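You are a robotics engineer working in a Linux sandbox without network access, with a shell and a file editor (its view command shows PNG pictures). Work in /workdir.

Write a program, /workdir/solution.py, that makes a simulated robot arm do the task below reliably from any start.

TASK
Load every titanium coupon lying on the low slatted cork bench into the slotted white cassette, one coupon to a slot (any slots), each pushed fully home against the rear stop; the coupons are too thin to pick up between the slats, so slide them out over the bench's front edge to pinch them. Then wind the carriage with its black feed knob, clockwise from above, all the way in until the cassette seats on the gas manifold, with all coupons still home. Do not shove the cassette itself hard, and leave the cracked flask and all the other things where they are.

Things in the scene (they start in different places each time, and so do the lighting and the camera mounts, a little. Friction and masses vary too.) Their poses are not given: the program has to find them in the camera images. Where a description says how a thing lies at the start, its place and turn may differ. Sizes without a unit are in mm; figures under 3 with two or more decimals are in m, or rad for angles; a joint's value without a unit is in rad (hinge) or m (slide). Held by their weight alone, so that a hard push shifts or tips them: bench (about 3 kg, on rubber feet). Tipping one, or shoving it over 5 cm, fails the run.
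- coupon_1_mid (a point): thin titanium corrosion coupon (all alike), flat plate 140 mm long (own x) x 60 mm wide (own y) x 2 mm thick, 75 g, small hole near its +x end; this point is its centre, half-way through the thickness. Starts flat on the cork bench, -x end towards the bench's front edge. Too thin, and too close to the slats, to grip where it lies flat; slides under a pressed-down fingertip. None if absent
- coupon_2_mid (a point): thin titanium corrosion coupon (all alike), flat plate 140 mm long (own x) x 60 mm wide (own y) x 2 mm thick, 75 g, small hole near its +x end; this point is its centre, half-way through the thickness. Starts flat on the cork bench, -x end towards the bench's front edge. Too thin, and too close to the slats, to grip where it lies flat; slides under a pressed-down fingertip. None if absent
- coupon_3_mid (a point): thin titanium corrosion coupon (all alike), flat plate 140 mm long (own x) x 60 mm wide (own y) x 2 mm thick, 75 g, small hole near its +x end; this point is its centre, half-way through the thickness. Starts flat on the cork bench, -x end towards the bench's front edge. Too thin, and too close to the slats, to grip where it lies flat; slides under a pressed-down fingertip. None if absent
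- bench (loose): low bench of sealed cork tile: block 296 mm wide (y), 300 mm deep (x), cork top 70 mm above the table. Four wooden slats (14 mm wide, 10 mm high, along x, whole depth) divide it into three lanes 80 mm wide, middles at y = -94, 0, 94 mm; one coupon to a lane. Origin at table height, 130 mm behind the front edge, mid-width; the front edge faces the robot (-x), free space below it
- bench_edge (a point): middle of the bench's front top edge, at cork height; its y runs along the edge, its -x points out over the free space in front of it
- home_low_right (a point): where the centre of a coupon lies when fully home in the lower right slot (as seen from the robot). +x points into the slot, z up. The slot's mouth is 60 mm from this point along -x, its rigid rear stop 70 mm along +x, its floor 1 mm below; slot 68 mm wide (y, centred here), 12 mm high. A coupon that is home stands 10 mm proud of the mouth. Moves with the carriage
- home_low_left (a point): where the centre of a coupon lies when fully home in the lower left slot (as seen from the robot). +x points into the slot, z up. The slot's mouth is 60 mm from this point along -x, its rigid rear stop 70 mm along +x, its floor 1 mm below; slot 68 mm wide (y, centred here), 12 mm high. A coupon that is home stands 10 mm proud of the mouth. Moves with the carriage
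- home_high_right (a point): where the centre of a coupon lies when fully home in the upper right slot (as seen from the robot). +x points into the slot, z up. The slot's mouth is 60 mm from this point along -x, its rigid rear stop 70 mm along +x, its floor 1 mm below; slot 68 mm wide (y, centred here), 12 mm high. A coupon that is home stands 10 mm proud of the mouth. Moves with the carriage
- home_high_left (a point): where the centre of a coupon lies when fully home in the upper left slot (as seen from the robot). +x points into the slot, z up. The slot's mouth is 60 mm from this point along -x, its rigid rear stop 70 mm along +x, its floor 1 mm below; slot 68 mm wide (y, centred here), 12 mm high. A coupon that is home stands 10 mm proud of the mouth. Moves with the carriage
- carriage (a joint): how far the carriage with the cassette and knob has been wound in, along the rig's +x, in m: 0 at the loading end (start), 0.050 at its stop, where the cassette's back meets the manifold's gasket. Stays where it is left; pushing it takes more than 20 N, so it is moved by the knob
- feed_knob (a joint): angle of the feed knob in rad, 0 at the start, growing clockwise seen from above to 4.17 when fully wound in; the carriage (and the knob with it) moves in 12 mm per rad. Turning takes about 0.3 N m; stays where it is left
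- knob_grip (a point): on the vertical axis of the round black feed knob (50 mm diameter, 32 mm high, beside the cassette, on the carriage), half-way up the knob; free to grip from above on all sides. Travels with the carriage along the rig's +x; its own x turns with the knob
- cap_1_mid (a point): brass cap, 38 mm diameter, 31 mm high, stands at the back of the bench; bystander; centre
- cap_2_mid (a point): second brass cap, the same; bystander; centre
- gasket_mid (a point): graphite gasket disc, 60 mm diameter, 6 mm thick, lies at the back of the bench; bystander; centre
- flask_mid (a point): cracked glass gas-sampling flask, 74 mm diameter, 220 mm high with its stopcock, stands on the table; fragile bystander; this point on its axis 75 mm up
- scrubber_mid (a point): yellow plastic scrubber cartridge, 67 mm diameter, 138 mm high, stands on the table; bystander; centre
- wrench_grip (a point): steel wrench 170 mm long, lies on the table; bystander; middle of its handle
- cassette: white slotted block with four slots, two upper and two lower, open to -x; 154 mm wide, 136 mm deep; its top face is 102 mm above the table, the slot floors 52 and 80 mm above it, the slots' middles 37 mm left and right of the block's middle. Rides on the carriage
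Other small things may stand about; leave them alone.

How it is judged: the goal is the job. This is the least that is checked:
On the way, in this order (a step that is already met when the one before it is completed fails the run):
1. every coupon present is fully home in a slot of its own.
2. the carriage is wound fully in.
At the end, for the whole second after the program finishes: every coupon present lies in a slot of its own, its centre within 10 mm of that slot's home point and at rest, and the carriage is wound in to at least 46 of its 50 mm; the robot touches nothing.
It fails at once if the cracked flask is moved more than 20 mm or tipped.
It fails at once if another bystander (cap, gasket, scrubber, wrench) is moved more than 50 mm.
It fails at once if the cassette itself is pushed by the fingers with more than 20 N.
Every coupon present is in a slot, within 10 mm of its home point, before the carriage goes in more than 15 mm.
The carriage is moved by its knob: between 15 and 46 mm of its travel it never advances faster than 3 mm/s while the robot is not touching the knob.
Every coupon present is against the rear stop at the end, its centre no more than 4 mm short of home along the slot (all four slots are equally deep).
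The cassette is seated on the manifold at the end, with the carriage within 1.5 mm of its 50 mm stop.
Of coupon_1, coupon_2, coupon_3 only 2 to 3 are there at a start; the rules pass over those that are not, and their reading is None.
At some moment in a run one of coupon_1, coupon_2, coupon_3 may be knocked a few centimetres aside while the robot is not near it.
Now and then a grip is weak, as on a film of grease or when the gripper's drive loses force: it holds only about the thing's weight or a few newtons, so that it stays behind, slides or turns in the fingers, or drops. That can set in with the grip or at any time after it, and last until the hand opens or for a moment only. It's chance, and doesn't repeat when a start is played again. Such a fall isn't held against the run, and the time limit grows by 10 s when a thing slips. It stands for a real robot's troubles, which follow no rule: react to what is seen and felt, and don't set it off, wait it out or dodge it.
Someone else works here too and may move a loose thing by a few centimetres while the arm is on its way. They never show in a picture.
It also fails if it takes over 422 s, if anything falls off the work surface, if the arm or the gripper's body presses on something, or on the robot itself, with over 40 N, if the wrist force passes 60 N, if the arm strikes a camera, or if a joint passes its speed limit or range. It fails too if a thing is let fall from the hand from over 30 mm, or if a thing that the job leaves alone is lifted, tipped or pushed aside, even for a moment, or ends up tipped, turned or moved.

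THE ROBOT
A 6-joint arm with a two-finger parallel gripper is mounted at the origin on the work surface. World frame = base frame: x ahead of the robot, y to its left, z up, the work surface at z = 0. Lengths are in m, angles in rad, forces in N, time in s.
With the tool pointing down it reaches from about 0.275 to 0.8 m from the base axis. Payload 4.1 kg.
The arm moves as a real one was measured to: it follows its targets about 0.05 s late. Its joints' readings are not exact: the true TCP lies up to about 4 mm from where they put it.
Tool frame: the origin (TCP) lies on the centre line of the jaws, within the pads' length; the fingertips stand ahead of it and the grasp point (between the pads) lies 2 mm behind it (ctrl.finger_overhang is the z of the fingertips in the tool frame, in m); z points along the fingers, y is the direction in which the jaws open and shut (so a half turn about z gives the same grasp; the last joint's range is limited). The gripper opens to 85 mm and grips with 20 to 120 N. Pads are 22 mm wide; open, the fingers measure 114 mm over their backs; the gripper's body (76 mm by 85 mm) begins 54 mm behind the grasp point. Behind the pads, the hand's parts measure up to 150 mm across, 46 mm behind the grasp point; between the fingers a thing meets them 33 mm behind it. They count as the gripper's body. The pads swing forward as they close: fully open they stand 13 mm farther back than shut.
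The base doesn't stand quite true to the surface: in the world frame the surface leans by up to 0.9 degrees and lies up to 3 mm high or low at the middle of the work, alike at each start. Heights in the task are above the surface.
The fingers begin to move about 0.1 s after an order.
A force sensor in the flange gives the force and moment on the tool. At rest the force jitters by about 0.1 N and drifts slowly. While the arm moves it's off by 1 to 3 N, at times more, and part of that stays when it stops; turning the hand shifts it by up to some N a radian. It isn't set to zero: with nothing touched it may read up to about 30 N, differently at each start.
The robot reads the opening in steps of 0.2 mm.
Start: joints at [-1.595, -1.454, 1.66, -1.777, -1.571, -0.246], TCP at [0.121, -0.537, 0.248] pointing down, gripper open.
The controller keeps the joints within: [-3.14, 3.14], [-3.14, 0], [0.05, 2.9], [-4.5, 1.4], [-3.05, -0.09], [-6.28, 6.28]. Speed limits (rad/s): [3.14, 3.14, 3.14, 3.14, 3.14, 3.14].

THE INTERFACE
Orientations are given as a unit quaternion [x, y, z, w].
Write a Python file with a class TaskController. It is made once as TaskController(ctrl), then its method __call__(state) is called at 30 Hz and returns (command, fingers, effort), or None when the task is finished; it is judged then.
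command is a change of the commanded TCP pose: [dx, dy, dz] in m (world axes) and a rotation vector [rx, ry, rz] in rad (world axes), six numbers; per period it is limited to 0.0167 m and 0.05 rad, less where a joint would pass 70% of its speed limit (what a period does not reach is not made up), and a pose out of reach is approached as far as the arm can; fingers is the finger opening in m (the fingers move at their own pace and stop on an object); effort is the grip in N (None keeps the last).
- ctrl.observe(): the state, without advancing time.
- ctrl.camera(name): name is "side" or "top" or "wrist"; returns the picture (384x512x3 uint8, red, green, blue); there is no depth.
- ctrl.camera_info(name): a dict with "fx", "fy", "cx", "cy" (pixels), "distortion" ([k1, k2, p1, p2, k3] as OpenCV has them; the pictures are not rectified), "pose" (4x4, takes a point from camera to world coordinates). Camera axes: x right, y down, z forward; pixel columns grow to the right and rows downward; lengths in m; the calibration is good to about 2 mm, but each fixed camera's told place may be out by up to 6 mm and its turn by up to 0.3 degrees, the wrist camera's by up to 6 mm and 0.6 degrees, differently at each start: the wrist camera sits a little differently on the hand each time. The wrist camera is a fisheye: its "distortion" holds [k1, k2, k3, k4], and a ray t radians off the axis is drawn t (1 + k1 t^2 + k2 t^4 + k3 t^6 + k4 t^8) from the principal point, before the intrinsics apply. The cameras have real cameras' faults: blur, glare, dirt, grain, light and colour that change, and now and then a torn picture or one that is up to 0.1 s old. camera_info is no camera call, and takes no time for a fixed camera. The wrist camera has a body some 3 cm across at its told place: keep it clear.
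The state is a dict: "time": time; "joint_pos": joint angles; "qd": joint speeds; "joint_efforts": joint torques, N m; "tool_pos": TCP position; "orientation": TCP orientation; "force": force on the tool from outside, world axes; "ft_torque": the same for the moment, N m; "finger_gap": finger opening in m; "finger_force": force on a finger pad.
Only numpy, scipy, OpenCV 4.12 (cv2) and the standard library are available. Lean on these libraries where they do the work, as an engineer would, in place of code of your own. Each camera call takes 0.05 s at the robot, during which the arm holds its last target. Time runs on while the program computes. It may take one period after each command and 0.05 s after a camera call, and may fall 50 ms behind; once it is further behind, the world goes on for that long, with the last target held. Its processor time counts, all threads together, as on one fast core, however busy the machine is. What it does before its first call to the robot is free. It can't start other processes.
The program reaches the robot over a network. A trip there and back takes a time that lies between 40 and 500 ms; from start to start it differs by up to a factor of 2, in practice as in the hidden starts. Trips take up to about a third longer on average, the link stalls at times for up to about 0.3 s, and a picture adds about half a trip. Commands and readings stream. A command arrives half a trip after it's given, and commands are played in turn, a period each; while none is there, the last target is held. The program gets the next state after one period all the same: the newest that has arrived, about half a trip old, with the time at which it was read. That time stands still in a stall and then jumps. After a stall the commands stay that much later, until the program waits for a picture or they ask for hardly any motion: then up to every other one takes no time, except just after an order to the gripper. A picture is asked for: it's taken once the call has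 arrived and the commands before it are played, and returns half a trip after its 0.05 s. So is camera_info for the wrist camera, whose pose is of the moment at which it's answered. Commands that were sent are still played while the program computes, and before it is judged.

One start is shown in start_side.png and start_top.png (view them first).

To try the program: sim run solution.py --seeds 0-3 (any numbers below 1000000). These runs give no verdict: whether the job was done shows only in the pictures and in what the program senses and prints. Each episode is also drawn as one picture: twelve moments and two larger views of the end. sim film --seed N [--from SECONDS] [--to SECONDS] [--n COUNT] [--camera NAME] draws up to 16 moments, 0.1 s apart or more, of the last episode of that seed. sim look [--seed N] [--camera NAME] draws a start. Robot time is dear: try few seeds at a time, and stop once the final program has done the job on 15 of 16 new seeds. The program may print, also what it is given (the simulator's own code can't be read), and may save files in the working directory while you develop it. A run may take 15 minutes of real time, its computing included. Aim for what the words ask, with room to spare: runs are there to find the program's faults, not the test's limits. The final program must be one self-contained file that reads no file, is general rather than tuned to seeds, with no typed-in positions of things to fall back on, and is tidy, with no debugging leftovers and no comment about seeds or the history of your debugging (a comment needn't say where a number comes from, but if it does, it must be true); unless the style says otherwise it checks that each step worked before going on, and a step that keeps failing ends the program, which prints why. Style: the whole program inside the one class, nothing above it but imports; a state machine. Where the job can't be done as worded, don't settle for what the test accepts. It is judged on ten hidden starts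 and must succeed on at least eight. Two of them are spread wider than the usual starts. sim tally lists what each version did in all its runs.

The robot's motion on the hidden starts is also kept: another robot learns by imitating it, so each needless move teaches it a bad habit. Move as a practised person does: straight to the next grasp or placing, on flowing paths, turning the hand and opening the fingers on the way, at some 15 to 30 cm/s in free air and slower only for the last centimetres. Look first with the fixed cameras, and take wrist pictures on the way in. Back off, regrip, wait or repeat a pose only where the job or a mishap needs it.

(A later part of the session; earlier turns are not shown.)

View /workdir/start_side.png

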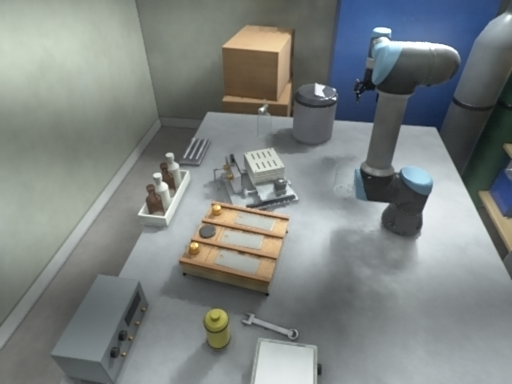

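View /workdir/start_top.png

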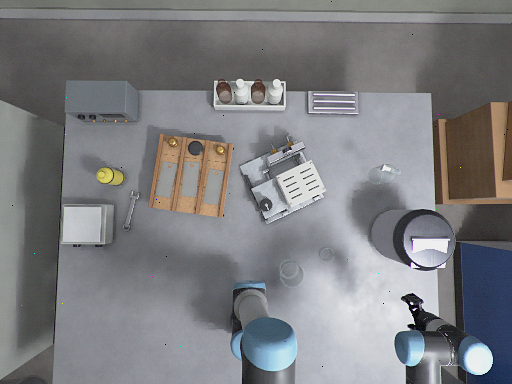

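```bash
cd /workdir; cp solution.py v1.py; python3 - <<'E'
s=open('solution.py').read()

# ---- head
a=s.index('    """Loads the coupons');b=s.index("    # ------------------------------------------------------------------ poses")
s=s[:a]+'''    """Loads the coupons into the cassette and winds the carriage in.

    A state machine. Each state is a generator that yields one hand pose per
    control period and returns the name of the next state:

        survey
        for each coupon: approach, locate, slide, locate, pinch, carry, aim,
                         insert, push
        inspect, wind, verify

    Mishaps lead through slipped, put_back, search, retrieve and reach_in.

    Poses are 4x4 matrices, in the world frame unless said otherwise. Frames:
      bench     middle of the cork's front top edge, x along the lanes
      cassette  middle of its front top edge, x into the slots
      coupon    its centre, x towards the nose, the end that enters the slot
    """

    DT = 1 / 30

    # Shapes of the things, in m, each in its own frame.
    COUPON_HALF = (0.070, 0.030)
    BENCH_TOP, BENCH_DEPTH, BENCH_HALF_WIDTH = 0.070, 0.300, 0.148
    LANES, SLATS, SLAT_HEIGHT = (-0.094, 0.0, 0.094), (-0.141, -0.047, 0.047, 0.141), 0.010
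    CASSETTE_TOP = 0.102
    VENTS = [(0.030 + 0.025 * i, y) for i in range(4) for y in (-0.037, 0.037)]
    VENT_HALF, VENT_MIDDLE = (0.0026, 0.0227), 0.0675
    LOW_SLOT = (0.037, -0.050)                          # y and floor height
    HIGH_SLOTS = ((-0.037, -0.022), (0.037, -0.022))
    PROUD = 0.010
    KNOB_TOP = (0.050, 0.160, 0.0)                      # in the cassette frame
    KNOB_WIDTH, HUB_RADIUS, POINTER_HALF = 0.050, 0.0064, 0.0018
    FEED, FULL_TURN = 0.012, 4.17

    # The hand and how it is used.
    PAD_HALF = 0.011
    TILT = np.radians(15)       # leaning back keeps the knuckles off the cassette
    FAST, NEAR = 0.27, 0.12     # m/s in free air and close to things
    OVERHANG = 0.046            # of a coupon, over the bench's edge
    GRIP_INSET = 0.013          # from the coupon's end to the middle of the pads
    GRIP_DEPTH = 0.011          # from the fingertips to the coupon
    PUSH_GAP = 0.024
    MAX_TRIES = 5

    def __init__(self, ctrl):
        cv2.setNumThreads(1)
        self.ctrl = ctrl
        self.state, self.running = "survey", None
        self.tries = {}
        self.now = None             # newest robot state
        self.hand = None            # commanded TCP pose
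        self.step = np.zeros(6)     # last command
        self.fingers, self.effort = 0.085, 60.0
        self.unloaded = None        # force reading with nothing touched
        self.lens = self.mount = None
        self.bench = self.cassette = None
        self.total = 0
        self.coupons = []           # those on the bench, in the bench frame
        self.coupon = None          # the one being worked on, in the bench frame
        self.held = None            # the one in the hand, in the tool frame
        self.stray = None           # where a lost one was last known to be
        self.slot = None
        self.loaded, self.rechecked = [], []
        self.turned = 0.0           # knob angle
        self.patterns = {
            "bench": self.kernels(self.bench_pattern, 0.255, 0.006, 56, 4),
            "coupon": self.kernels(self.coupon_pattern, 0.093, 0.003, 24, 4),
            "cassette": self.kernels(self.cassette_pattern, 0.092, 0.0025, 57, 3),
            "knob": self.kernels(self.knob_pattern, 0.023, 0.001, 177, 6),
        }

    def __call__(self, state):
        self.now = state
        if self.hand is None:
            self.hand = self.measured()
        while self.state != "done":
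            if self.running is None:
                self.running = getattr(self, self.state)()
            try:
                target = next(self.running)
            except StopIteration as finished:
                self.state, self.running = finished.value, None
                continue
            self.step, self.hand = self.difference(target, self.hand), target
            return self.step, self.fingers, self.effort
        return None

'''+s[b:]

s=s.replace('''        view["grey"] = image.mean(axis=2)
        red, green = image[..., 0], image[..., 1]
''','''        red, green, blue = cv2.split(image)
        view["grey"] = (red + green + blue) / 3
        view["metal"] = cv2.merge([view["grey"], 1.5 * (red - blue)])
''')
s=s.replace('''        self.now = self.ctrl.observe()
        if camera''','''        self.now = self.ctrl.observe()
        self.unloaded = self.now["force"]
        if camera''')
s=s.replace('''        """Nearest picture edges: pixels, normals, strengths, and which are in view."""''','''        """Nearest picture edges: pixels, normals, strengths, and which are in view.
        In a channel of several layers an edge may be brighter on either side."""''')
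s=s.replace('''        rows, peak = np.arange''','''        if slope.ndim == 3:
            slope = np.linalg.norm(slope, axis=2)
        rows, peak = np.arange''')
s=s.replace('''    @staticmethod
    def edge(start''','''    def knob_pattern(self, x, y):
        """A light hub, and a pointer along -x, on a dark disc."""
        radius = np.hypot(x, y)
        hub, disc = radius < self.HUB_RADIUS, (radius > 0.009) & (radius < 0.022)
        pointer = disc & (x < 0) & (np.abs(y) < self.POINTER_HALF)
        beside = disc & (x < 0) & (np.abs(np.abs(y) - 0.005) < 0.002)
        return 0.5 * (hub / hub.sum() - disc / disc.sum() + pointer / pointer.sum() - beside / beside.sum())

    @staticmethod
    def edge(start''')
s=s.replace("(0, s * half, 0.01), (depth, s * half, 0.01)","(0, s * half, top), (depth, s * half, top)").replace("(depth, slat - 0.004, 0.01), (depth, slat + 0.004, 0.01)","(depth, slat - 0.004, top), (depth, slat + 0.004, top)")
s=s.replace("        depth, half = self.BENCH_DEPTH, self.BENCH_HALF_WIDTH\n        first","        depth, half, top = self.BENCH_DEPTH, self.BENCH_HALF_WIDTH, self.SLAT_HEIGHT\n        first")
s=s.replace('''            if quality > 0.4:
                coupons.append(self.relative(pose, self.bench))''','''            pose = self.relative(pose, self.bench)
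            if quality > 0.55 and pose[0, 3] > 0:
                coupons.append(pose)''')
s=s.replace("self.note(\"coupon\", self.relative(pose, self.bench), score[best], quality)","self.note(\"coupon\", self.relative(pose, self.bench), score[best], quality)")
a=s.index("    def note(self")
s=s[:a]+'''    def likeness(self, view, poses, blur):
        """How well each of an array of poses fits a plain plate's outline, from 0 to 1."""
        a, b = self.COUPON_HALF
        rim = np.vstack([self.outline(0, 0, 0.001, (a, b), (12, 6))[:, :3],
                         [(x, y, 0.001) for x in (-0.03, 0, 0.03) for y in (-0.014, 0.014)]]).astype(np.float32)
        smooth = cv2.GaussianBlur(view["metal"], (0, 0), blur)
        slopes = np.dstack([cv2.Sobel(smooth, -1, 1, 0), cv2.Sobel(smooth, -1, 0, 1)])
        slopes /= 4 * np.median(np.abs(slopes[::4, ::4])) + 3
        slopes *= view["clear"][..., None]
        scores = []
        for chunk in np.array_split(poses.astype(np.float32), len(poses) // 4000 + 1):
            points = rim @ chunk[:, :3, :3].transpose(0, 2, 1) + chunk[:, None, :3, 3]
            pixels = self.project(view, points).astype(np.float32)
            seen = cv2.remap(slopes, pixels, None, cv2.INTER_LINEAR)
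            pieces = pixels[:, :36].reshape(-1, 12, 3, 2)
            along = pieces[:, :, 2] - pieces[:, :, 0]
            along /= np.linalg.norm(along, axis=2, keepdims=True) + 1e-6
            across = seen[:, :36].reshape(-1, 12, 3, 4)
            across = across[..., :2] * along[:, :, None, 1:] - across[..., 2:] * along[:, :, None, :1]
            strength = np.linalg.norm(np.tanh(across).mean(axis=2), axis=2).clip(0, 1)
            texture = np.tanh(np.linalg.norm(seen[:, 36:], axis=2)).mean(axis=1)
            scores.append(np.sqrt(strength).mean(axis=1) ** 2 - 0.4 * texture)
        return np.concatenate(scores)

    def find_held(self, view):
        """Updates the pose of the coupon in the hand, which may have slid or swung down."""
        grip = self.measured() @ self.frame(0, 0, self.grip_point()[2]) @ self.frame(pitch=-self.TILT, roll=np.pi).T
        reach = self.COUPON_HALF[0] - self.GRIP_INSET
        swings = np.array([grip @ self.frame(pitch=pitch) for pitch in np.radians(np.arange(-9, 93, 1.5))])
        slides = np.array([self.frame(reach + x, 0, z) for x in np.arange(-0.012, 0.016, 0.002) for z in (-0.005, 0)])
        poses = (swings[:, None] @ slides).reshape(-1, 4, 4)
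        scores = self.likeness(view, poses, 1.0)
        guess = poses[scores.argmax()] @ self.frame(-reach)
        edges = self.outline(reach, 0, 0.001, self.COUPON_HALF, (24, 12))
        pose, quality = self.fit(view, "metal", guess, edges, (0.003, 0.002, 0.002, 0.01, 0.03, 0), (3, 2, 2))
        self.note("held", self.relative(pose, grip), scores.max(), quality)
        if scores.max() < 0.3 or quality < 0.55:
            return False
        self.held = self.relative(pose @ self.frame(reach), self.measured())
        return True

    def table(self):
        """A frame on the work surface."""
        return self.frame(z=(self.bench[2, 3] - self.BENCH_TOP + self.cassette[2, 3] - self.CASSETTE_TOP) / 2)

    def find_stray(self, view, radius, step):
        """Updates the pose of a lost coupon. It lies near where it was last known to be,
        flat on the table or with its nose up on something, or it sticks out of the slot."""
        a, table = self.COUPON_HALF[0], self.table()
        shifts = np.stack(np.meshgrid(*2 * [np.arange(-radius, radius, step)]), -1).reshape(-1, 2)
        centres = self.stray[:2, 3] + shifts[np.linalg.norm(shifts, axis=1) < radius]
        ahead = np.arctan2(self.stray[1, 3], self.stray[0, 3]) / 2
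        turns = np.arange(-np.pi / 2, np.pi / 2, step / 0.08)
        if radius < 0.05:
            ahead, turns = self.yaw(self.stray), turns[np.abs(turns) < 0.25]
        shapes = np.array([table @ self.frame(0, 0, 0.001 + a * np.sin(pitch), ahead + turn, -pitch)
                           for pitch in np.radians((0, 5, 12, 21, 30, 38))
                           for turn in turns if pitch < 0.1 or abs(turn) < 0.9])
        poses = np.repeat(shapes, len(centres), axis=0)
        poses[:, :2, 3] = np.tile(centres, (len(shapes), 1))
        rear, nose = (poses[:, :3, 3] + s * a * poses[:, :3, 0] for s in (-1, 1))
        poses = poses[~self.occupied(rear, 0.0) & ((nose[:, 2] < table[2, 3] + 0.005) | self.occupied(nose, 0.015))]
        if self.slot is not None:
            y, floor = self.slot
            lip = self.CASSETTE_TOP + floor
            in_slot = [self.cassette @ self.frame(0, y + side, floor + 0.001, 0, -pitch) @ self.frame(depth - a)
                       for depth in np.arange(0.006, 0.132, 0.002) for side in (-0.003, 0, 0.003)
                       for pitch in [min(np.arcsin(min(0.01 / depth, 1)), np.arcsin(lip / (2 * a - depth)))
                                     if depth < 0.05 else 0.01 / depth * (depth < a)]]
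            poses = np.concatenate([poses, in_slot])
        scores = self.likeness(view, poses, 0.5 + 250 * step)
        edges = self.outline(a, 0, 0.001, self.COUPON_HALF, (24, 12))
        found = []
        for _ in range(6):
            guess = poses[scores.argmax()]
            pose, quality = self.fit(view, "metal", guess @ self.frame(-a), edges,
                                     (0.004, 0.004, 0.002, 0.05, 0.07, 0), (4, 3, 2, 2))
            pose = pose @ self.frame(a)
            found.append((self.likeness(view, pose[None], 1.0)[0] * quality, pose))
            self.note("stray", pose, scores.max(), quality, found[-1][0])
            scores[np.linalg.norm(poses[:, :3, 3] - guess[:3, 3], axis=1) < 0.008] = -1
        score, pose = max(found, key=lambda item: item[0])
        if score < 0.25:
            return False
        self.stray = pose
        return True

    def occupied(self, points, margin):
        """Which points lie over the bench or the rig."""
        x, y, _ = self.apply(np.linalg.inv(self.bench), points).T
        u, v, _ = self.apply(np.linalg.inv(self.cassette), points).T
        return (self.box(x - self.BENCH_DEPTH / 2, y, self.BENCH_DEPTH / 2 + margin, self.BENCH_HALF_WIDTH + margin)
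                | self.box(u - 0.100, v - 0.055, 0.124 + margin, 0.134 + margin))

    def seen_home(self, view, slot):
        """Whether a coupon's end shows where it should when the coupon is home."""
        y, floor = slot
        plane = self.cassette @ self.frame(-self.PROUD, y, floor + 0.002)
        image = self.plan_view(view, "metal", plane, (-0.007, 0.007), (-0.022, 0.022), 0.0005)[0]
        profile = np.median(image, axis=1)
        contrast = np.linalg.norm(profile[5:] - profile[:-5], axis=1)[5:-5].max() / np.median(image[..., 0])
        self.note("home", slot, contrast)
        return contrast > 0.05

    def find_knob(self, view):
        """Updates the knob's angle from its pointer."""
        plane = self.cassette @ self.frame(*self.KNOB_TOP)
        image, _, x, y = self.plan_view(view, "grey", plane, (-0.035, 0.085), (-0.032, 0.032), 0.001)
        score, turns = self.match(np.log(image + 20), "knob")
        turns = (1 - turns) % (2 * np.pi) - 1
        score[np.hypot(x - self.FEED * turns, y) > 0.008] = 0
        best = np.unravel_index(score.argmax(), score.shape)
        edges = [self.edge((-0.023, s * self.POINTER_HALF, 0), (-0.007, s * self.POINTER_HALF, 0), (0, -s, 0), 10)
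                 for s in (-1, 1)]
        for angle in np.linspace(-2.4, 2.4, 16):
            c, s = np.cos(angle), np.sin(angle)
            edges.append([(self.HUB_RADIUS * c, self.HUB_RADIUS * s, 0, -s, c, 0, -c, -s, 0)])
        guess = plane @ self.frame(x[best], y[best], 0, -turns[best])
        pose, quality = self.fit(view, "grey", guess, np.vstack(edges), (0.002, 0.002, 0, 0.1, 0, 0), (2, 2))
        self.note("knob", self.relative(pose, plane), score[best], quality, turns[best] - self.yaw(self.relative(pose, guess)))
        if score[best] < 0.1 or quality < 0.5:
            return False
        self.turned = turns[best] - self.yaw(self.relative(pose, guess))
        return True

    def note(self, *a):
        pass

    # ----------------------------------------------------------------- motion

    def path(self, *legs, blend=0.4):
        """One pose per period through legs of (pose, speed), with the corners rounded."""
        points = np.array([np.zeros(6)] + [self.difference(pose, self.hand) for pose, _ in legs])
        steps = np.diff(points, axis=0)
        lengths = np.maximum(np.linalg.norm(steps[:, :3], axis=1), 0.22 * np.linalg.norm(steps[:, 3:], axis=1))
        times = np.r_[0, np.cumsum(lengths / [speed for _, speed in legs] + 1e-6)]
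        window = np.hanning(round(blend / self.DT) + 2)[1:-1]
        ticks = np.arange(2 - len(window), times[-1] / self.DT + len(window)) * self.DT
        track = [np.convolve(np.interp(ticks, times, axis), window / window.sum(), "valid") for axis in points.T]
        return [self.moved(self.hand, step) for step in np.transpose(track)]

    def glide(self, *legs, blend=0.4, unless=lambda: False):
        """Follows a path; stops early, and returns False, if `unless` comes true."""
        for pose in self.path(*legs, blend=blend):
            if unless():
                step = self.step
                for share in (0.8, 0.6, 0.4, 0.2):
                    yield self.moved(self.hand, share * step)
                return False
            yield pose
        return True

    def hold(self, seconds, until=lambda: False):
        for _ in range(round(seconds / self.DT)):
            if until():
                return
            yield self.hand

    def wrist_picture(self):
        yield from self.hold(0.13)
        view = self.look("wrist")
        if np.linalg.norm(self.now["tool_pos"] - self.hand[:3, 3]) > 0.004 and np.abs(self.now["qd"]).max() < 0.02:
            self.hand = self.measured()     # the arm could not reach what it was sent
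        return view

    def feel(self, target, speed, zone, leash, limit, unless=lambda: False):
        """Moves straight towards target until something pushes back by limit.

        zone is the stretch of the way where contact may come. There the command
        stays within `leash` of the last reading, which bounds the force however
        late the readings are. Returns the force met, or None."""
        start, step = self.hand, self.difference(target, self.hand)
        length = np.linalg.norm(step[:3])
        direction = step[:3] / length
        rest = -self.unloaded @ direction
        sent = pace = 0.0
        waited = 0
        while waited < 45 and not unless():
            reached = (self.now["tool_pos"] - start[:3, 3]) @ direction
            force = -self.now["force"] @ direction - rest
            inside = zone[0] < reached < zone[1]
            if force > (limit if inside else limit + 6):
                return force
            if reached > length - 0.0007:
                break
            rest += np.clip(0.2 * force, -0.15, 0.02 if inside else 0.15)
            bound = reached + 0.03
            if reached < zone[1]:
                bound = max(reached + leash, min(bound, zone[0]))
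            pace = np.clip((min(bound, length + 0.001) - sent) / 0.1, 0, min(speed, pace + 0.4 * self.DT))
            sent = min(sent + pace * self.DT, length)
            waited = waited + 1 if pace < 1e-4 or sent == length else 0
            yield self.moved(start, step * sent / length)
        return None

    def gripping(self, width=2 * COUPON_HALF[1]):
        """Whether the fingers hold something of this width firmly."""
        return -0.006 < self.now["finger_gap"] - width < 0.005 and self.now["finger_force"] > 0.5 * self.effort

    def empty(self):
        return self.now["finger_gap"] < 2 * self.COUPON_HALF[1] - 0.007

    def close_on(self, width, effort):
        """Shuts the fingers; returns whether they hold something of this width firmly."""
        self.fingers, self.effort = width - 0.012, effort
        yield from self.hold(2.0, lambda: self.now["finger_gap"] < width + 0.002)
        since = self.now["time"]
        yield from self.hold(1.0, lambda: self.gripping(width) or self.now["time"] > since + 0.3)
        return self.gripping(width)

    def open_to(self, gap):
        """Opens the fingers and waits until they have let go."""
        before, self.fingers = self.now["finger_gap"], gap
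        yield from self.hold(1.5, lambda: self.now["finger_gap"] > min(before + 0.004, gap - 0.002))

    def way_out(self):
        """Legs that take a low hand back and up until it clears the bench and the rig."""
        rise = self.CASSETTE_TOP + 0.035 - self.hand[2, 3]
        if rise < 0.005:
            return []
        back = -np.array([np.cos(self.yaw(self.hand)), np.sin(self.yaw(self.hand)), 0])
        return [(self.moved(self.hand, 0.012 * back), self.NEAR),
                (self.moved(self.hand, 0.030 * back + (0, 0, rise)), self.FAST)]

    def grip_point(self):
        return np.array([0, 0, self.tip(2 * self.COUPON_HALF[1]) - self.GRIP_DEPTH])

    def grip_pose(self, coupon, up=0.0):
        """Hand pose that holds a coupon by its long edges, at its rear end."""
        return self.tool(coupon, self.GRIP_INSET - self.COUPON_HALF[0], 0, up, at=self.grip_point())

    def nose_at(self, depth, height, dip=0.0):
        """Hand pose with the held coupon's nose this deep in the slot and this high over its floor."""
        y, floor = self.slot
        coupon = self.cassette @ self.frame(depth, y, floor + height, 0, dip) @ self.frame(-self.COUPON_HALF[0])
        return coupon @ np.linalg.inv(self.held)

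    def aim_pose(self):
        """Hand pose before the slot from which the camera sees both cassette and coupon."""
        return self.tool(self.cassette, self.GRIP_INSET - 2 * self.COUPON_HALF[0] - 0.020, self.slot[0], 0.025)

    def pusher(self):
        """Tool point on the side of the fingertips that pushes a coupon home."""
        return (self.PAD_HALF, 0, self.tip(self.PUSH_GAP) - 0.006)

    def push_pose(self, x, up=0.0):
        y, floor = self.slot
        return self.tool(self.cassette, x, y, floor + 0.001 + up, at=self.pusher())

    def lane(self):
        return min(self.LANES, key=lambda middle: abs(middle - self.coupon[1, 3]))

    def askew(self):
        """Whether the coupon rides on a slat."""
        a, b = self.COUPON_HALF
        rim = self.apply(self.coupon, [(x, y, 0) for x in np.linspace(-a, a, 8) for y in (-b, b)])
        return np.any((rim[:, 0] > 0) & (np.abs(rim[:, 1] - self.lane()) > 0.044))

    def droop(self):
        """How far the held coupon has swung nose down from the way it was gripped."""
        x, _, z = self.frame(pitch=-self.TILT, roll=np.pi)[:3, :3] @ self.held[:3, 0]
        return np.arctan2(-z, x)

    # ----------------------------------------------------------------- states

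    def retry(self, state, why):
        """The state to go to after a failed step; ends the program if it keeps failing."""
        self.tries[why] = self.tries.get(why, 0) + 1
        if self.tries[why] >= self.MAX_TRIES:
            print(f"Giving up: {why}.")
            return "done"
        print(f"{self.now['time']:.1f} s: {why}.")
        return state

    def survey(self):
        """Finds everything from above and calibrates the wrist camera."""
        yield self.hand
        self.bench = self.cassette = None
        view = self.look("top")
        if not (self.find_bench(view) and self.find_cassette(view)):
            return self.retry("survey", "the bench or the cassette is not seen from above")
        self.coupons = self.find_coupons(view)
        self.total = max(2, len(self.coupons))
        if not self.coupons:
            return self.retry("survey", "no coupon is seen on the bench")
        if not self.calibrate_wrist():
            return self.retry("survey", "the wrist camera does not see the fingers")
        return "approach"

    def approach(self):
        """Goes to the front of the nearest coupon's lane."""
        self.coupon = min(self.coupons, key=lambda c: np.linalg.norm((self.bench @ c - self.hand)[:3, 3]),
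                          default=self.frame(self.COUPON_HALF[0]))
        above = self.tool(self.bench, 0.0, self.lane(), 0.075)
        legs, blend = self.way_out(), 0.4
        if self.hand[2, 3] > 0.23:
            # From the parked pose: stay high, and swing round the base rather than across it.
            middle = self.moved(self.hand, 0.55 * self.difference(above, self.hand))
            middle[:2, 3] *= np.clip(np.hypot(*middle[:2, 3]), 0.36, 0.48) / np.hypot(*middle[:2, 3])
            middle[2, 3] = self.hand[2, 3]
            legs, blend = [(middle, self.FAST)], 0.7
        for pose in self.path(*legs, (above, self.FAST), blend=blend):
            if pose[2, 3] > self.CASSETTE_TOP + 0.02:
                self.fingers = 0.0
            yield pose
        return "locate"

    def locate(self):
        """Measures bench and coupon from close by, as either may have been moved."""
        view = yield from self.wrist_picture()
        if not self.find_bench(view):
            return self.retry("locate", "the bench is not seen")
        seen = self.find_coupons(view)
        side = self.relative(self.hand, self.bench)[1, 3]
        known = [c[1, 3] for c in seen] + [self.coupon[1, 3]]
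        self.coupons = seen + [c for c in self.coupons if np.abs(np.subtract(known, c[1, 3])).min() > 0.05]
        self.total = max(self.total, min(3, len(self.loaded) + len(seen)))
        here = [c for c in seen if abs(c[1, 3] - self.coupon[1, 3]) < 0.05]
        if not here:
            if len(self.loaded) + len(self.coupons) >= self.total:
                return self.retry("approach", "the coupon has left its lane")
            if self.stray is None:
                self.stray = self.bench @ self.frame(-self.COUPON_HALF[0], self.lane())
            return self.retry("search", "the coupon is not on the bench")
        self.coupon, self.stray = here[0], None
        if abs(self.coupon[1, 3] - side) > 0.05:
            return self.retry("approach", "the bench has been moved")
        if self.COUPON_HALF[0] - self.coupon[0, 3] > self.OVERHANG - 0.009:
            return "pinch"
        if self.relative(self.hand, self.bench)[2, 3] < 0.05:
            return self.retry("slide", "the coupon did not slide far enough")
        return "slide"

    def slide(self):
        """Presses the shut fingertips on the coupon and draws it over the edge."""
        corner = (-self.PAD_HALF, 0, self.tip(0))
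        x, y = self.coupon[:2, 3]
        askew = self.askew()
        top = 0.002 + self.SLAT_HEIGHT * askew

        def at(x, y, z):
            return self.tool(self.bench, x, y, z, at=corner)

        self.fingers = 0.0
        yield from self.glide((at(x, y, top + 0.018), self.FAST), (at(x, y, top + 0.0025), self.NEAR))
        force = yield from self.feel(at(x, y, -0.006), 0.02, (0.0, 1.0), 0.002, 3.0)
        if force is None:
            return self.retry("approach", "the coupon is not felt under the fingertips")
        height = self.apply(self.relative(self.measured(), self.bench), corner)[2] + 4e-5 * force
        self.note("touch", height - 0.002, force)
        rest, pressed = self.now["force"][2] - force, height - 0.001
        lane = y if askew else self.lane()
        end = self.COUPON_HALF[0] - self.OVERHANG
        yield at(x, y, pressed)
        lift = 0.0
        for pose in self.path((at(end - 0.001, lane, pressed), 0.09)):
            lift += 4e-6 * np.clip(self.now["force"][2] - rest - 8.0, -8, 8)
            yield self.moved(pose, (0, 0, lift))
        for pose in self.path((at(end, lane, top + 0.020), self.NEAR),
                              (self.tool(self.bench, 0.005 - self.OVERHANG, lane, top + 0.033), self.FAST)):
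            if self.apply(self.relative(pose, self.bench), corner)[2] > height + 0.002:
                self.fingers = 0.078
            yield pose
        if not askew and abs(height - 0.002) < 0.006:
            # The fingers fix the camera least well along its line of sight; the touch settles that.
            sight = -self.mount[:3, 3] / np.linalg.norm(self.mount[:3, 3])
            self.mount = self.moved(self.mount, sight * (0.002 - height))
            self.bench = self.moved(self.bench, (0, 0, height - 0.002))
        return "locate"

    def pinch(self):
        """Grips the overhanging end of the coupon by its long edges."""
        coupon = self.bench @ self.coupon
        self.fingers = 0.078
        yield from self.hold(1.5, lambda: self.now["finger_gap"] > 0.05)
        yield from self.glide((self.grip_pose(coupon, 0.022), self.FAST), (self.grip_pose(coupon), self.NEAR), blend=0.3)
        while not (yield from self.close_on(2 * self.COUPON_HALF[1], 60.0)):
            missed = self.empty()
            yield from self.open_to(0.078)
            if missed:
                return self.retry("approach", "the pinch missed the coupon")
            if self.retry("pinch", "the pinch is weak") == "done":
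                return "done"
        self.held = self.relative(coupon, self.grip_pose(coupon))
        self.coupons = [c for c in self.coupons if c is not self.coupon]
        self.slot = None
        return "put_back" if self.askew() else "carry"

    def carry(self):
        """Brings the coupon before a slot. The low slot, if needed, is filled first."""
        free = [slot for slot in self.HIGH_SLOTS if slot not in self.loaded]
        if self.total - len(self.loaded) > len(free):
            free = [self.LOW_SLOT]
        side = self.relative(self.hand, self.cassette)[1, 3]
        self.slot = min(free, key=lambda slot: abs(slot[0] - side))
        up = self.moved(self.hand, self.bench[:3, :3] @ (-0.004, 0, 0.014))
        out = self.moved(self.hand, self.bench[:3, :3] @ (-0.035, 0, 0.055))
        arrived = yield from self.glide((up, self.NEAR), (out, self.FAST), (self.aim_pose(), self.FAST),
                                        unless=self.slipping)
        return "aim" if arrived else self.retry("slipped", "the coupon slips in the fingers")

    def slipping(self):
        """Whether the grip has gone weak or empty; notes where the coupon then was."""
        if not self.empty() or self.stray is None:
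            self.stray = self.measured() @ self.held
        return not self.gripping()

    def aim(self):
        """Measures the cassette, and the coupon in the hand, in one picture."""
        view = yield from self.wrist_picture()
        if self.slipping():
            return self.retry("slipped", "the coupon slips in the fingers")
        if not self.find_cassette(view):
            return self.retry("aim", "the cassette is not seen")
        if not self.find_held(view):
            return self.retry("aim", "the coupon is not seen in the hand")
        inset = self.COUPON_HALF[0] + self.apply(np.linalg.inv(self.held), self.grip_point())[0]
        if abs(self.droop()) > 0.15 or abs(inset - self.GRIP_INSET) > 0.007:
            return self.retry("put_back", "the coupon has shifted in the fingers")
        return "insert"

    def insert(self):
        """Feeds the coupon into its slot as far as the fingers allow, and lets go."""
        # Entering the low slot nose down keeps the hand high over the table.
        dip = 0.09 if self.slot == self.LOW_SLOT else 0.01
        depth = self.COUPON_HALF[0] - self.apply(np.linalg.inv(self.held), self.grip_point())[0] - 0.033
        force = None
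        if (yield from self.glide((self.nose_at(-0.016, 0.012, dip), self.FAST),
                                  (self.nose_at(-0.006, 0.0058, dip), self.NEAR), unless=self.slipping)):
            force = yield from self.feel(self.nose_at(depth, 0.004), 0.10, (0.002, 0.009), 0.005, 4.0,
                                         unless=lambda: self.slipping() and self.empty())
        entered = self.apply(self.relative(self.measured() @ self.held, self.cassette), (self.COUPON_HALF[0], 0, 0))[0]
        self.note("inserted", entered, force, self.now["force"] - self.unloaded)
        if entered < depth - 0.006:
            if force is None:
                return self.retry("slipped", "the coupon slips in the fingers")
            back = self.moved(self.hand, -self.cassette[:3, 0] * (max(entered, 0) + 0.015))
            yield from self.glide((back, self.NEAR), (self.aim_pose(), self.NEAR))
            return self.retry("aim", "the coupon catches on the slot")
        yield from self.open_to(0.072)
        end = entered - 2 * self.COUPON_HALF[0]
        for pose in self.path((self.push_pose(end - 0.010), self.NEAR), blend=0.3):
            if self.apply(self.relative(pose, self.cassette), self.pusher())[0] < end - 0.002:
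                self.fingers = self.PUSH_GAP
            yield pose
        yield from self.hold(1.5, self.empty)
        if not self.empty():
            yield from self.open_to(0.072)
            return self.retry("search", "the coupon has stayed behind in the slot")
        return "push"

    def push(self):
        """Pushes the coupon in with the sides of the fingertips until the rear stop is felt."""
        def reached(hand):
            return self.apply(self.relative(hand, self.cassette), self.pusher())[0]

        way = -self.PROUD - reached(self.hand)
        force = yield from self.feel(self.push_pose(0.004 - self.PROUD), 0.09, (way - 0.003, 1.0), 0.0025, 3.5)
        self.note("stop", reached(self.measured()), force)
        if force is None or reached(self.measured()) < -self.PROUD - 0.0045:
            self.stray = self.cassette @ self.frame(-0.03, *self.slot)
            return self.retry("search", "the coupon is not felt against the rear stop")
        self.loaded.append(self.slot)
        self.stray = self.slot = None
        self.tries.clear()
        return "approach" if len(self.loaded) < self.total else "inspect"

    def inspect(self):
        """Checks, on the way to the knob, that no coupon has been knocked out again."""
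        self.fingers = 0.070
        yield from self.glide((self.moved(self.hand, -0.012 * self.cassette[:3, 0]), self.NEAR),
                              (self.tool(self.cassette, -0.100, 0.030, 0.040), self.FAST))
        while not self.find_cassette(view := (yield from self.wrist_picture())):
            if self.retry("inspect", "the cassette is not seen") == "done":
                return "done"
        self.seen_home(view, self.loaded[-1])
        for slot in self.loaded[:-1]:
            if slot not in self.rechecked and not self.seen_home(view, slot):
                self.rechecked.append(slot)
                self.loaded.remove(slot)
                self.slot, self.stray = slot, self.cassette @ self.frame(0, slot[0], slot[1] + 0.001)
                return self.retry("reach_in", "a coupon does not look home")
        return "wind"

    def wind(self):
        """Turns the knob to its stop in one grip, following the carriage."""
        knob = self.cassette @ self.frame(*self.KNOB_TOP)
        rest = self.FULL_TURN - self.turned
        if self.turned < 0.01 and self.hand[2, 2] > -0.99:
            heading = 1.0       # wound up beforehand, to share the long turn
        else:
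            heading = self.yaw(self.relative(self.hand, knob)) + max(0, self.now["joint_pos"][5] + rest - 5.0)

        def at(turn, up=0.0):
            travel = self.FEED * min(self.turned + turn, self.FULL_TURN)
            return knob @ self.frame(travel, 0, up - 0.005, heading - turn, 0, np.pi)

        self.fingers = 0.070
        yield from self.glide((at(0, 0.035), self.FAST), (at(0), self.NEAR))
        yield from self.hold(1.0, lambda: np.linalg.norm(self.now["tool_pos"] - self.hand[:3, 3]) < 0.001)
        free_force, free_moment = self.now["force"], self.now["ft_torque"][2]
        yield from self.close_on(self.KNOB_WIDTH, 35.0)
        turn = pace = 0.0
        give = np.zeros(3)
        while turn < rest + 0.3 and self.gripping(self.KNOB_WIDTH):
            force = self.now["force"] - free_force
            if self.now["ft_torque"][2] - free_moment > 0.9 or np.hypot(*force[:2]) > 30:
                break
            # Give way to side forces, which come from turning about a slightly wrong axis.
            give += 9e-6 * (force - np.clip(force, -2, 2)) * (1, 1, 0)
            pace = min(pace + 3 * self.DT, 1.3, 0.25 + 2.5 * max(rest - 0.05 - turn, 0))
            turn += pace * self.DT
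            yield self.moved(at(turn), give)
        self.note("wound", turn, give * 1e3, self.now["force"] - free_force, self.now["ft_torque"][2] - free_moment)
        yield from self.open_to(0.070)
        yield from self.glide((self.moved(self.hand, (0, 0, 0.050)), 0.18))
        return "verify"

    def verify(self):
        """Reads the knob's pointer to see that the carriage is at its stop."""
        view = yield from self.wrist_picture()
        if not self.find_knob(view):
            return self.retry("verify", "the knob's pointer is not seen")
        if self.turned < self.FULL_TURN - 0.08:
            return self.retry("wind", "the knob is short of its stop")
        print(f"Done: {len(self.loaded)} coupons home, carriage in by {1000 * self.FEED * self.turned:.1f} mm.")
        return "done"

    # ---------------------------------------------------------------- mishaps

    def slipped(self):
        """Sees whether a coupon that slipped is still between the fingers."""
        view = yield from self.wrist_picture()
        self.slipping()
        if not self.empty() and self.find_held(view):
            return "put_back"
        yield from self.open_to(0.072)
        x, y, _ = self.relative(self.stray, self.bench)[:3, 3]
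        if x > -0.02 and abs(y) < self.BENCH_HALF_WIDTH:
            self.coupons.append(self.frame(x, self.lane()))
            return "approach"
        return "search"

    def put_back(self):
        """Lays a badly held coupon back in its lane, nose first, for a fresh pinch."""
        lane, droop = self.lane(), max(self.droop(), 0.0)
        length = self.COUPON_HALF[0] - self.apply(np.linalg.inv(self.held), self.grip_point())[0]
        nose = 2 * self.COUPON_HALF[0] - self.OVERHANG

        def at(angle, up):
            return self.tool(self.bench, nose - length * np.cos(angle), lane, up + length * np.sin(angle),
                             at=self.grip_point())

        legs = [(at(angle, 0.004), self.NEAR) for angle in np.linspace(droop, 0, 5)]
        if abs(self.relative(self.hand, self.bench)[1, 3] - lane) > 0.008 or self.askew():
            above = at(droop, 0.050)
            rise = self.moved(self.hand, (0, 0, max(above[2, 3] - self.hand[2, 3], 0)))
            legs = [(rise, self.NEAR), (above, 0.2)] + legs
        if not (yield from self.glide(*legs, unless=lambda: self.slipping() and self.empty())):
            return "slipped"
        yield from self.open_to(0.078)
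        self.coupon = self.frame(nose - self.COUPON_HALF[0], lane)
        self.coupons.append(self.coupon)
        yield from self.glide((self.tool(self.bench, 0.005 - self.OVERHANG, lane, 0.035), self.NEAR))
        return "locate"

    def search(self):
        """Looks down on the place where a coupon was lost, from farther back each time."""
        back = 0.085 + 0.04 * self.tries.get("the lost coupon is not seen", 0)
        above = self.tool(self.frame(*self.stray[:2, 3], 0, self.yaw(self.stray)), -back, 0, 0.09 + back)
        above[:2, 3] *= max(1, 0.32 / np.hypot(*above[:2, 3]))
        for pose in self.path(*self.way_out(), (above, self.FAST)):
            if pose[2, 3] > self.CASSETTE_TOP + 0.02:
                self.fingers = 0.074
            yield pose
        view = yield from self.wrist_picture()
        if not self.find_stray(view, back + 0.035, 0.006):
            return self.retry("search", "the lost coupon is not seen")
        x, y, z = self.relative(self.stray, self.cassette)[:3, 3]
        if self.slot is not None and x > -0.02 and abs(y - self.slot[0]) < 0.01 and z > self.slot[1] - 0.01:
            return "reach_in"
        return "retrieve"

    def reach_in(self):
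        """Puts the fingertips behind a coupon that sticks out of its slot."""
        x, _, z = self.apply(self.relative(self.stray, self.cassette), (-self.COUPON_HALF[0], 0, 0))
        up = min(z - self.slot[1] - 0.001, 0.0)
        self.fingers = self.PUSH_GAP
        yield from self.glide((self.push_pose(x - 0.012, 0.030), self.FAST), (self.push_pose(x - 0.012, up), self.NEAR))
        return "push"

    def retrieve(self):
        """Picks a fallen coupon up by the middle of its long edges and lays it in its lane."""
        a, b = self.COUPON_HALF
        level = self.frame(*self.stray[:3, 3], self.yaw(self.stray))
        close = self.tool(level, -a, 0, 0.135 - level[2, 3], tilt=0.1)
        close[:2, 3] *= max(1, 0.31 / np.hypot(*close[:2, 3]))
        yield from self.glide((close, self.FAST))
        view = yield from self.wrist_picture()
        if not self.find_stray(view, 0.014, 0.002):
            return self.retry("search", "the lost coupon is not seen")
        table = self.table()[2, 3]
        pitch = np.arcsin(self.stray[2, 0])
        coupon = self.stray if pitch > 0.04 else self.frame(*self.stray[:2, 3], table + 0.001, self.yaw(self.stray))
        along = np.arange(a, -a, -0.005)
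        covered = self.occupied(self.apply(coupon, [(x, y, 0) for x in along for y in (-b, b)]), 0.0)
        overlap = 0.005 * covered.reshape(-1, 2).any(axis=1).sum()
        x = np.clip(a - overlap - 0.025, -0.045, 0.0)
        gap, width = 0.072, 2 * b - 0.001

        def at(up, gap):
            return self.tool(coupon, x, 0, up, tilt=0.0, at=(0, 0, self.tip(gap)))

        self.fingers = gap
        over = self.moved(at(0.04, gap), (0, 0, max(0.0, 0.09 - at(0.04, gap)[2, 3])))
        yield from self.glide((over, self.FAST), (at(0.02, gap), self.NEAR), (at(0.004, gap), self.NEAR))
        room = (self.apply(at(0.004, gap), (-self.PAD_HALF, 0, self.tip(gap)))[2] - table - 0.004) / np.cos(pitch)
        force = yield from self.feel(at(-0.007, gap), 0.02, (room, 1.0), 0.0008, 3.0)
        tips = self.apply(self.relative(self.measured(), coupon), (0, 0, self.tip(gap)))[2]
        self.note("table", tips, force, x, overlap)
        yield from self.glide((at(tips + (0.0001 if force else 0), width), self.NEAR), blend=0.2)
        if not (yield from self.close_on(2 * b, 25.0)):
            yield from self.open_to(gap)
            return self.retry("search", "the fallen coupon is not gripped")
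        self.held = self.relative(coupon, at(tips if pitch > 0.04 else -0.001, width))
        back = -(overlap + 0.010) * level[:3, 0]
        lane = self.lane()
        laid = self.bench @ self.frame(a - self.OVERHANG + 0.002, lane, self.SLAT_HEIGHT + 0.004 - min(tips, 0))
        laid = laid @ np.linalg.inv(self.held)
        above = self.moved(laid, (0, 0, 0.035))
        arrived = yield from self.glide(
            (self.moved(self.hand, back + (0, 0, 0.002)), 0.06),
            (self.moved(self.hand, back + (0, 0, above[2, 3] - self.hand[2, 3])), self.NEAR),
            (above, 0.18), (laid, self.NEAR), blend=0.6, unless=lambda: self.slipping() and self.empty())
        self.slot = None
        if not arrived:
            return self.retry("slipped", "the fallen coupon slips again")
        yield from self.open_to(0.078)
        self.coupon = self.frame(a - self.OVERHANG, lane)
        self.coupons.append(self.coupon)
        yield from self.glide((self.moved(self.hand, (0, 0, 0.010)), self.NEAR),
                              (self.tool(self.bench, 0.005 - self.OVERHANG, lane, 0.040), self.NEAR))
        return "locate"
'''
open('solution.py','w').write(s)
E
cat > t3.py <<'E'
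from off import *
import time
P=load('081952_65')
for k in (4,8,12):
    t,v=ctl(P[k]);t.find_cassette(v);t0=time.process_time();t.find_held(v);print(time.process_time()-t0)
t,v=ctl(P[14]);t.find_cassette(v);t.find_knob(v)
for sl in[t.LOW_SLOT,*t.HIGH_SLOTS]:t.seen_home(v,sl)
t,v=ctl(P[15]);t0=time.process_time();t.find_knob(v);print(time.process_time()-t0)
out=[]
for n,k,st in[('082426_841',4,(.4547,-.0566,-4)),('082426_841',9,(.493,.157,14)),('082426_841',14,(.425,-.115,-12)),('082311_1945',4,(.35,-.18,-8)),('082311_1945',6,(.35,-.18,-8)),('082311_1945',7,(.35,-.18,-8))]:
    p=load(n)[k];t,v=ctl(p);t.stray=t.frame(st[0],st[1],.1,np.radians(st[2]));t.slot=t.HIGH_SLOTS[1];t0=time.process_time();print(t.find_stray(v,.12,.006),time.process_time()-t0)
    out.append(draw(p,v,[ap(t.stray,t.outline(0,0,.001,(.07,.03),(10,5))[:,:3])],2,(100,0,420,300)))
cv2.imwrite('z1.png',np.vstack([np.hstack(out[:3]),np.hstack(out[3:])]))
E
OMP_NUM_THREADS=1 python3 t3.py
```

View /workdir/z1.png

```text
   cassette [563.5 174.9 103.5] [-2.37 -0.   -0.08] 0.2703 1.0
   held [-4.6  0.7 -0.1] [-0.32 34.79 -0.19] 0.1267 0.5
0.09846666400000004
   cassette [563.6 175.  103.4] [-2.42 -0.03 -0.1 ] 0.2733 1.0
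   held [ 2.6 -0.2  3.5] [0.2  0.83 0.  ] 0.5926 1.0
0.04985187499999988
   cassette [563.9 175.3 104.1] [-2.28  0.09 -0.04] 0.2435 1.0
   held [ 3.3 -0.2  1.7] [0.09 0.15 0.  ] 0.5605 1.0
0.04478378100000002
   cassette [564.  174.9 103.7] [-2.29  0.15 -0.05] 0.279 1.0
   knob [-0.6  0.2  0. ] [0.5 0.  0. ] 0.3955 0.9167 -0.0088
   home [ 0.037 -0.05 ] 0.1299
   home [-0.037 -0.022] 0.3671
   home [ 0.037 -0.022] 0.3531
   knob [48.6 -1.2  0. ] [121.45   0.     0.  ] 0.4757 1.0 4.1635
0.2679233269999999
   stray [ 426.9 -111.6    8.5] [-7.62 -6.78  0.  ] 0.8208 0.8333 0.6636
   stray [ 426.9 -111.6    8.5] [-7.61 -6.83  0.  ] 0.8075 0.8333 0.6638
   stray [ 427.4 -111.3   11.1] [-7.68 -6.59  2.38] 0.8012 0.8472 0.6657
   stray [ 427.  -111.6    8.5] [-7.66 -6.55  0.  ] 0.7663 0.8333 0.6631
   stray [ 427.  -111.6    8.5] [-7.67 -6.47  0.  ] 0.7185 0.8333 0.6635
   stray [ 426.9 -111.6    8.5] [-7.61 -6.85  0.  ] 0.6948 0.8333 0.6637
True 1.7975765630000002
   stray [480.5  97.8   1.8] [10.81  1.25  0.  ] 0.9198 1.0 0.9116
   stray [480.5  97.8   1.8] [10.82  1.23  0.22] 0.6868 1.0 0.9115
   stray [506.4 103.    2.6] [11.4  -1.14  0.  ] 0.6598 0.6806 0.4573
   stray [506.4 103.    2.6] [11.41 -1.24 -0.2 ] 0.6305 0.6806 0.4574
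   stray [489.9  99.8   2.9] [11.22 -0.69  0.19] 0.6112 0.75 0.466
   stray [557.4 219.2  77.9] [ -9.73 -60.31   1.07] 0.6034 0.5972 0.2731
True 1.2538962919999999
   stray [ 424.2 -115.4   12.4] [-11.91   1.47   0.4 ] 0.7984 0.8056 0.6436
   stray [ 422.3 -113.3   32.7] [-10.25 -16.18  -0.5 ] 0.7806 0.8333 0.7004
   stray [ 415.1 -112.4   23.3] [ -9.8  -28.03  -0.39] 0.7711 0.9861 0.8305
   stray [ 417.6 -112.9   25.5] [ -9.67 -24.06   1.18] 0.7488 0.8472 0.6542
   stray [ 415.1 -112.5   23.2] [ -9.78 -27.88   0.89] 0.7032 0.9861 0.8304
   stray [ 439.  -116.5   34.8] [ -9.54 -24.64   0.2 ] 0.6961 0.75 0.44
True 1.2340711669999997
   stray [ 386.7 -181.4   -1. ] [-7.94  1.68 -0.  ] 0.5944 0.7778 0.4275
   stray [ 392.  -182.2   -1.2] [-7.88  1.05 -0.1 ] 0.5219 0.7361 0.3674
   stray [ 397.2 -125.9   18.9] [-10.07  -8.81  -0.69] 0.5005 0.7083 0.2973
   stray [ 427.  -187.3   11.1] [ -8.63 -22.38   0.81] 0.4882 0.6528 0.3295
   stray [ 408.5 -184.5   -1.3] [-7.69 -0.09  0.  ] 0.4879 0.625 0.2879
   stray [ 430.5 -186.9    4.1] [-6.86 -8.19  0.18] 0.4759 0.6944 0.365
True 0.8641321510000006
   stray [ 345.5 -195.2   -2.3] [14.97 -0.68 -0.  ] 0.7346 0.9861 0.776
   stray [ 345.5 -195.2   -2.3] [14.97 -0.65  0.  ] 0.6762 0.9861 0.7761
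   stray [ 396.  -181.7   -1.1] [15.1  -1.29 -0.57] 0.5993 0.5972 0.3245
   stray [ 396.1 -181.7   -1.2] [15.1  -1.02  0.  ] 0.5742 0.5972 0.3249
   stray [ 395.7 -181.6   -0.2] [15.04 -2.42 -2.61] 0.5725 0.5972 0.3242
   stray [ 361.1 -191.1   -2.3] [14.94 -0.63  0.  ] 0.5717 0.7361 0.4264
True 0.8460022670000003
   stray [ 378.1 -186.6   -1.1] [13.55 -0.63  0.  ] 0.607 0.7361 0.4342
   stray [ 389.2 -183.8   -1.5] [13.78 -0.47 -0.12] 0.461 0.6667 0.2995
   stray [ 398.3 -181.5   -0.9] [13.96 -1.47  0.  ] 0.4584 0.6111 0.3019
   stray [ 395.4 -184.1    8.5] [ 11.49 -12.41  -0.3 ] 0.4555 0.5139 0.2643
   stray [ 395.7 -185.9   18.9] [ 10.83 -15.66   0.33] 0.4517 0.5 0.2087
   stray [ 390.  -183.6   -1.6] [13.71  0.15 -0.  ] 0.4168 0.625 0.2714
True 0.7749251130000001
```

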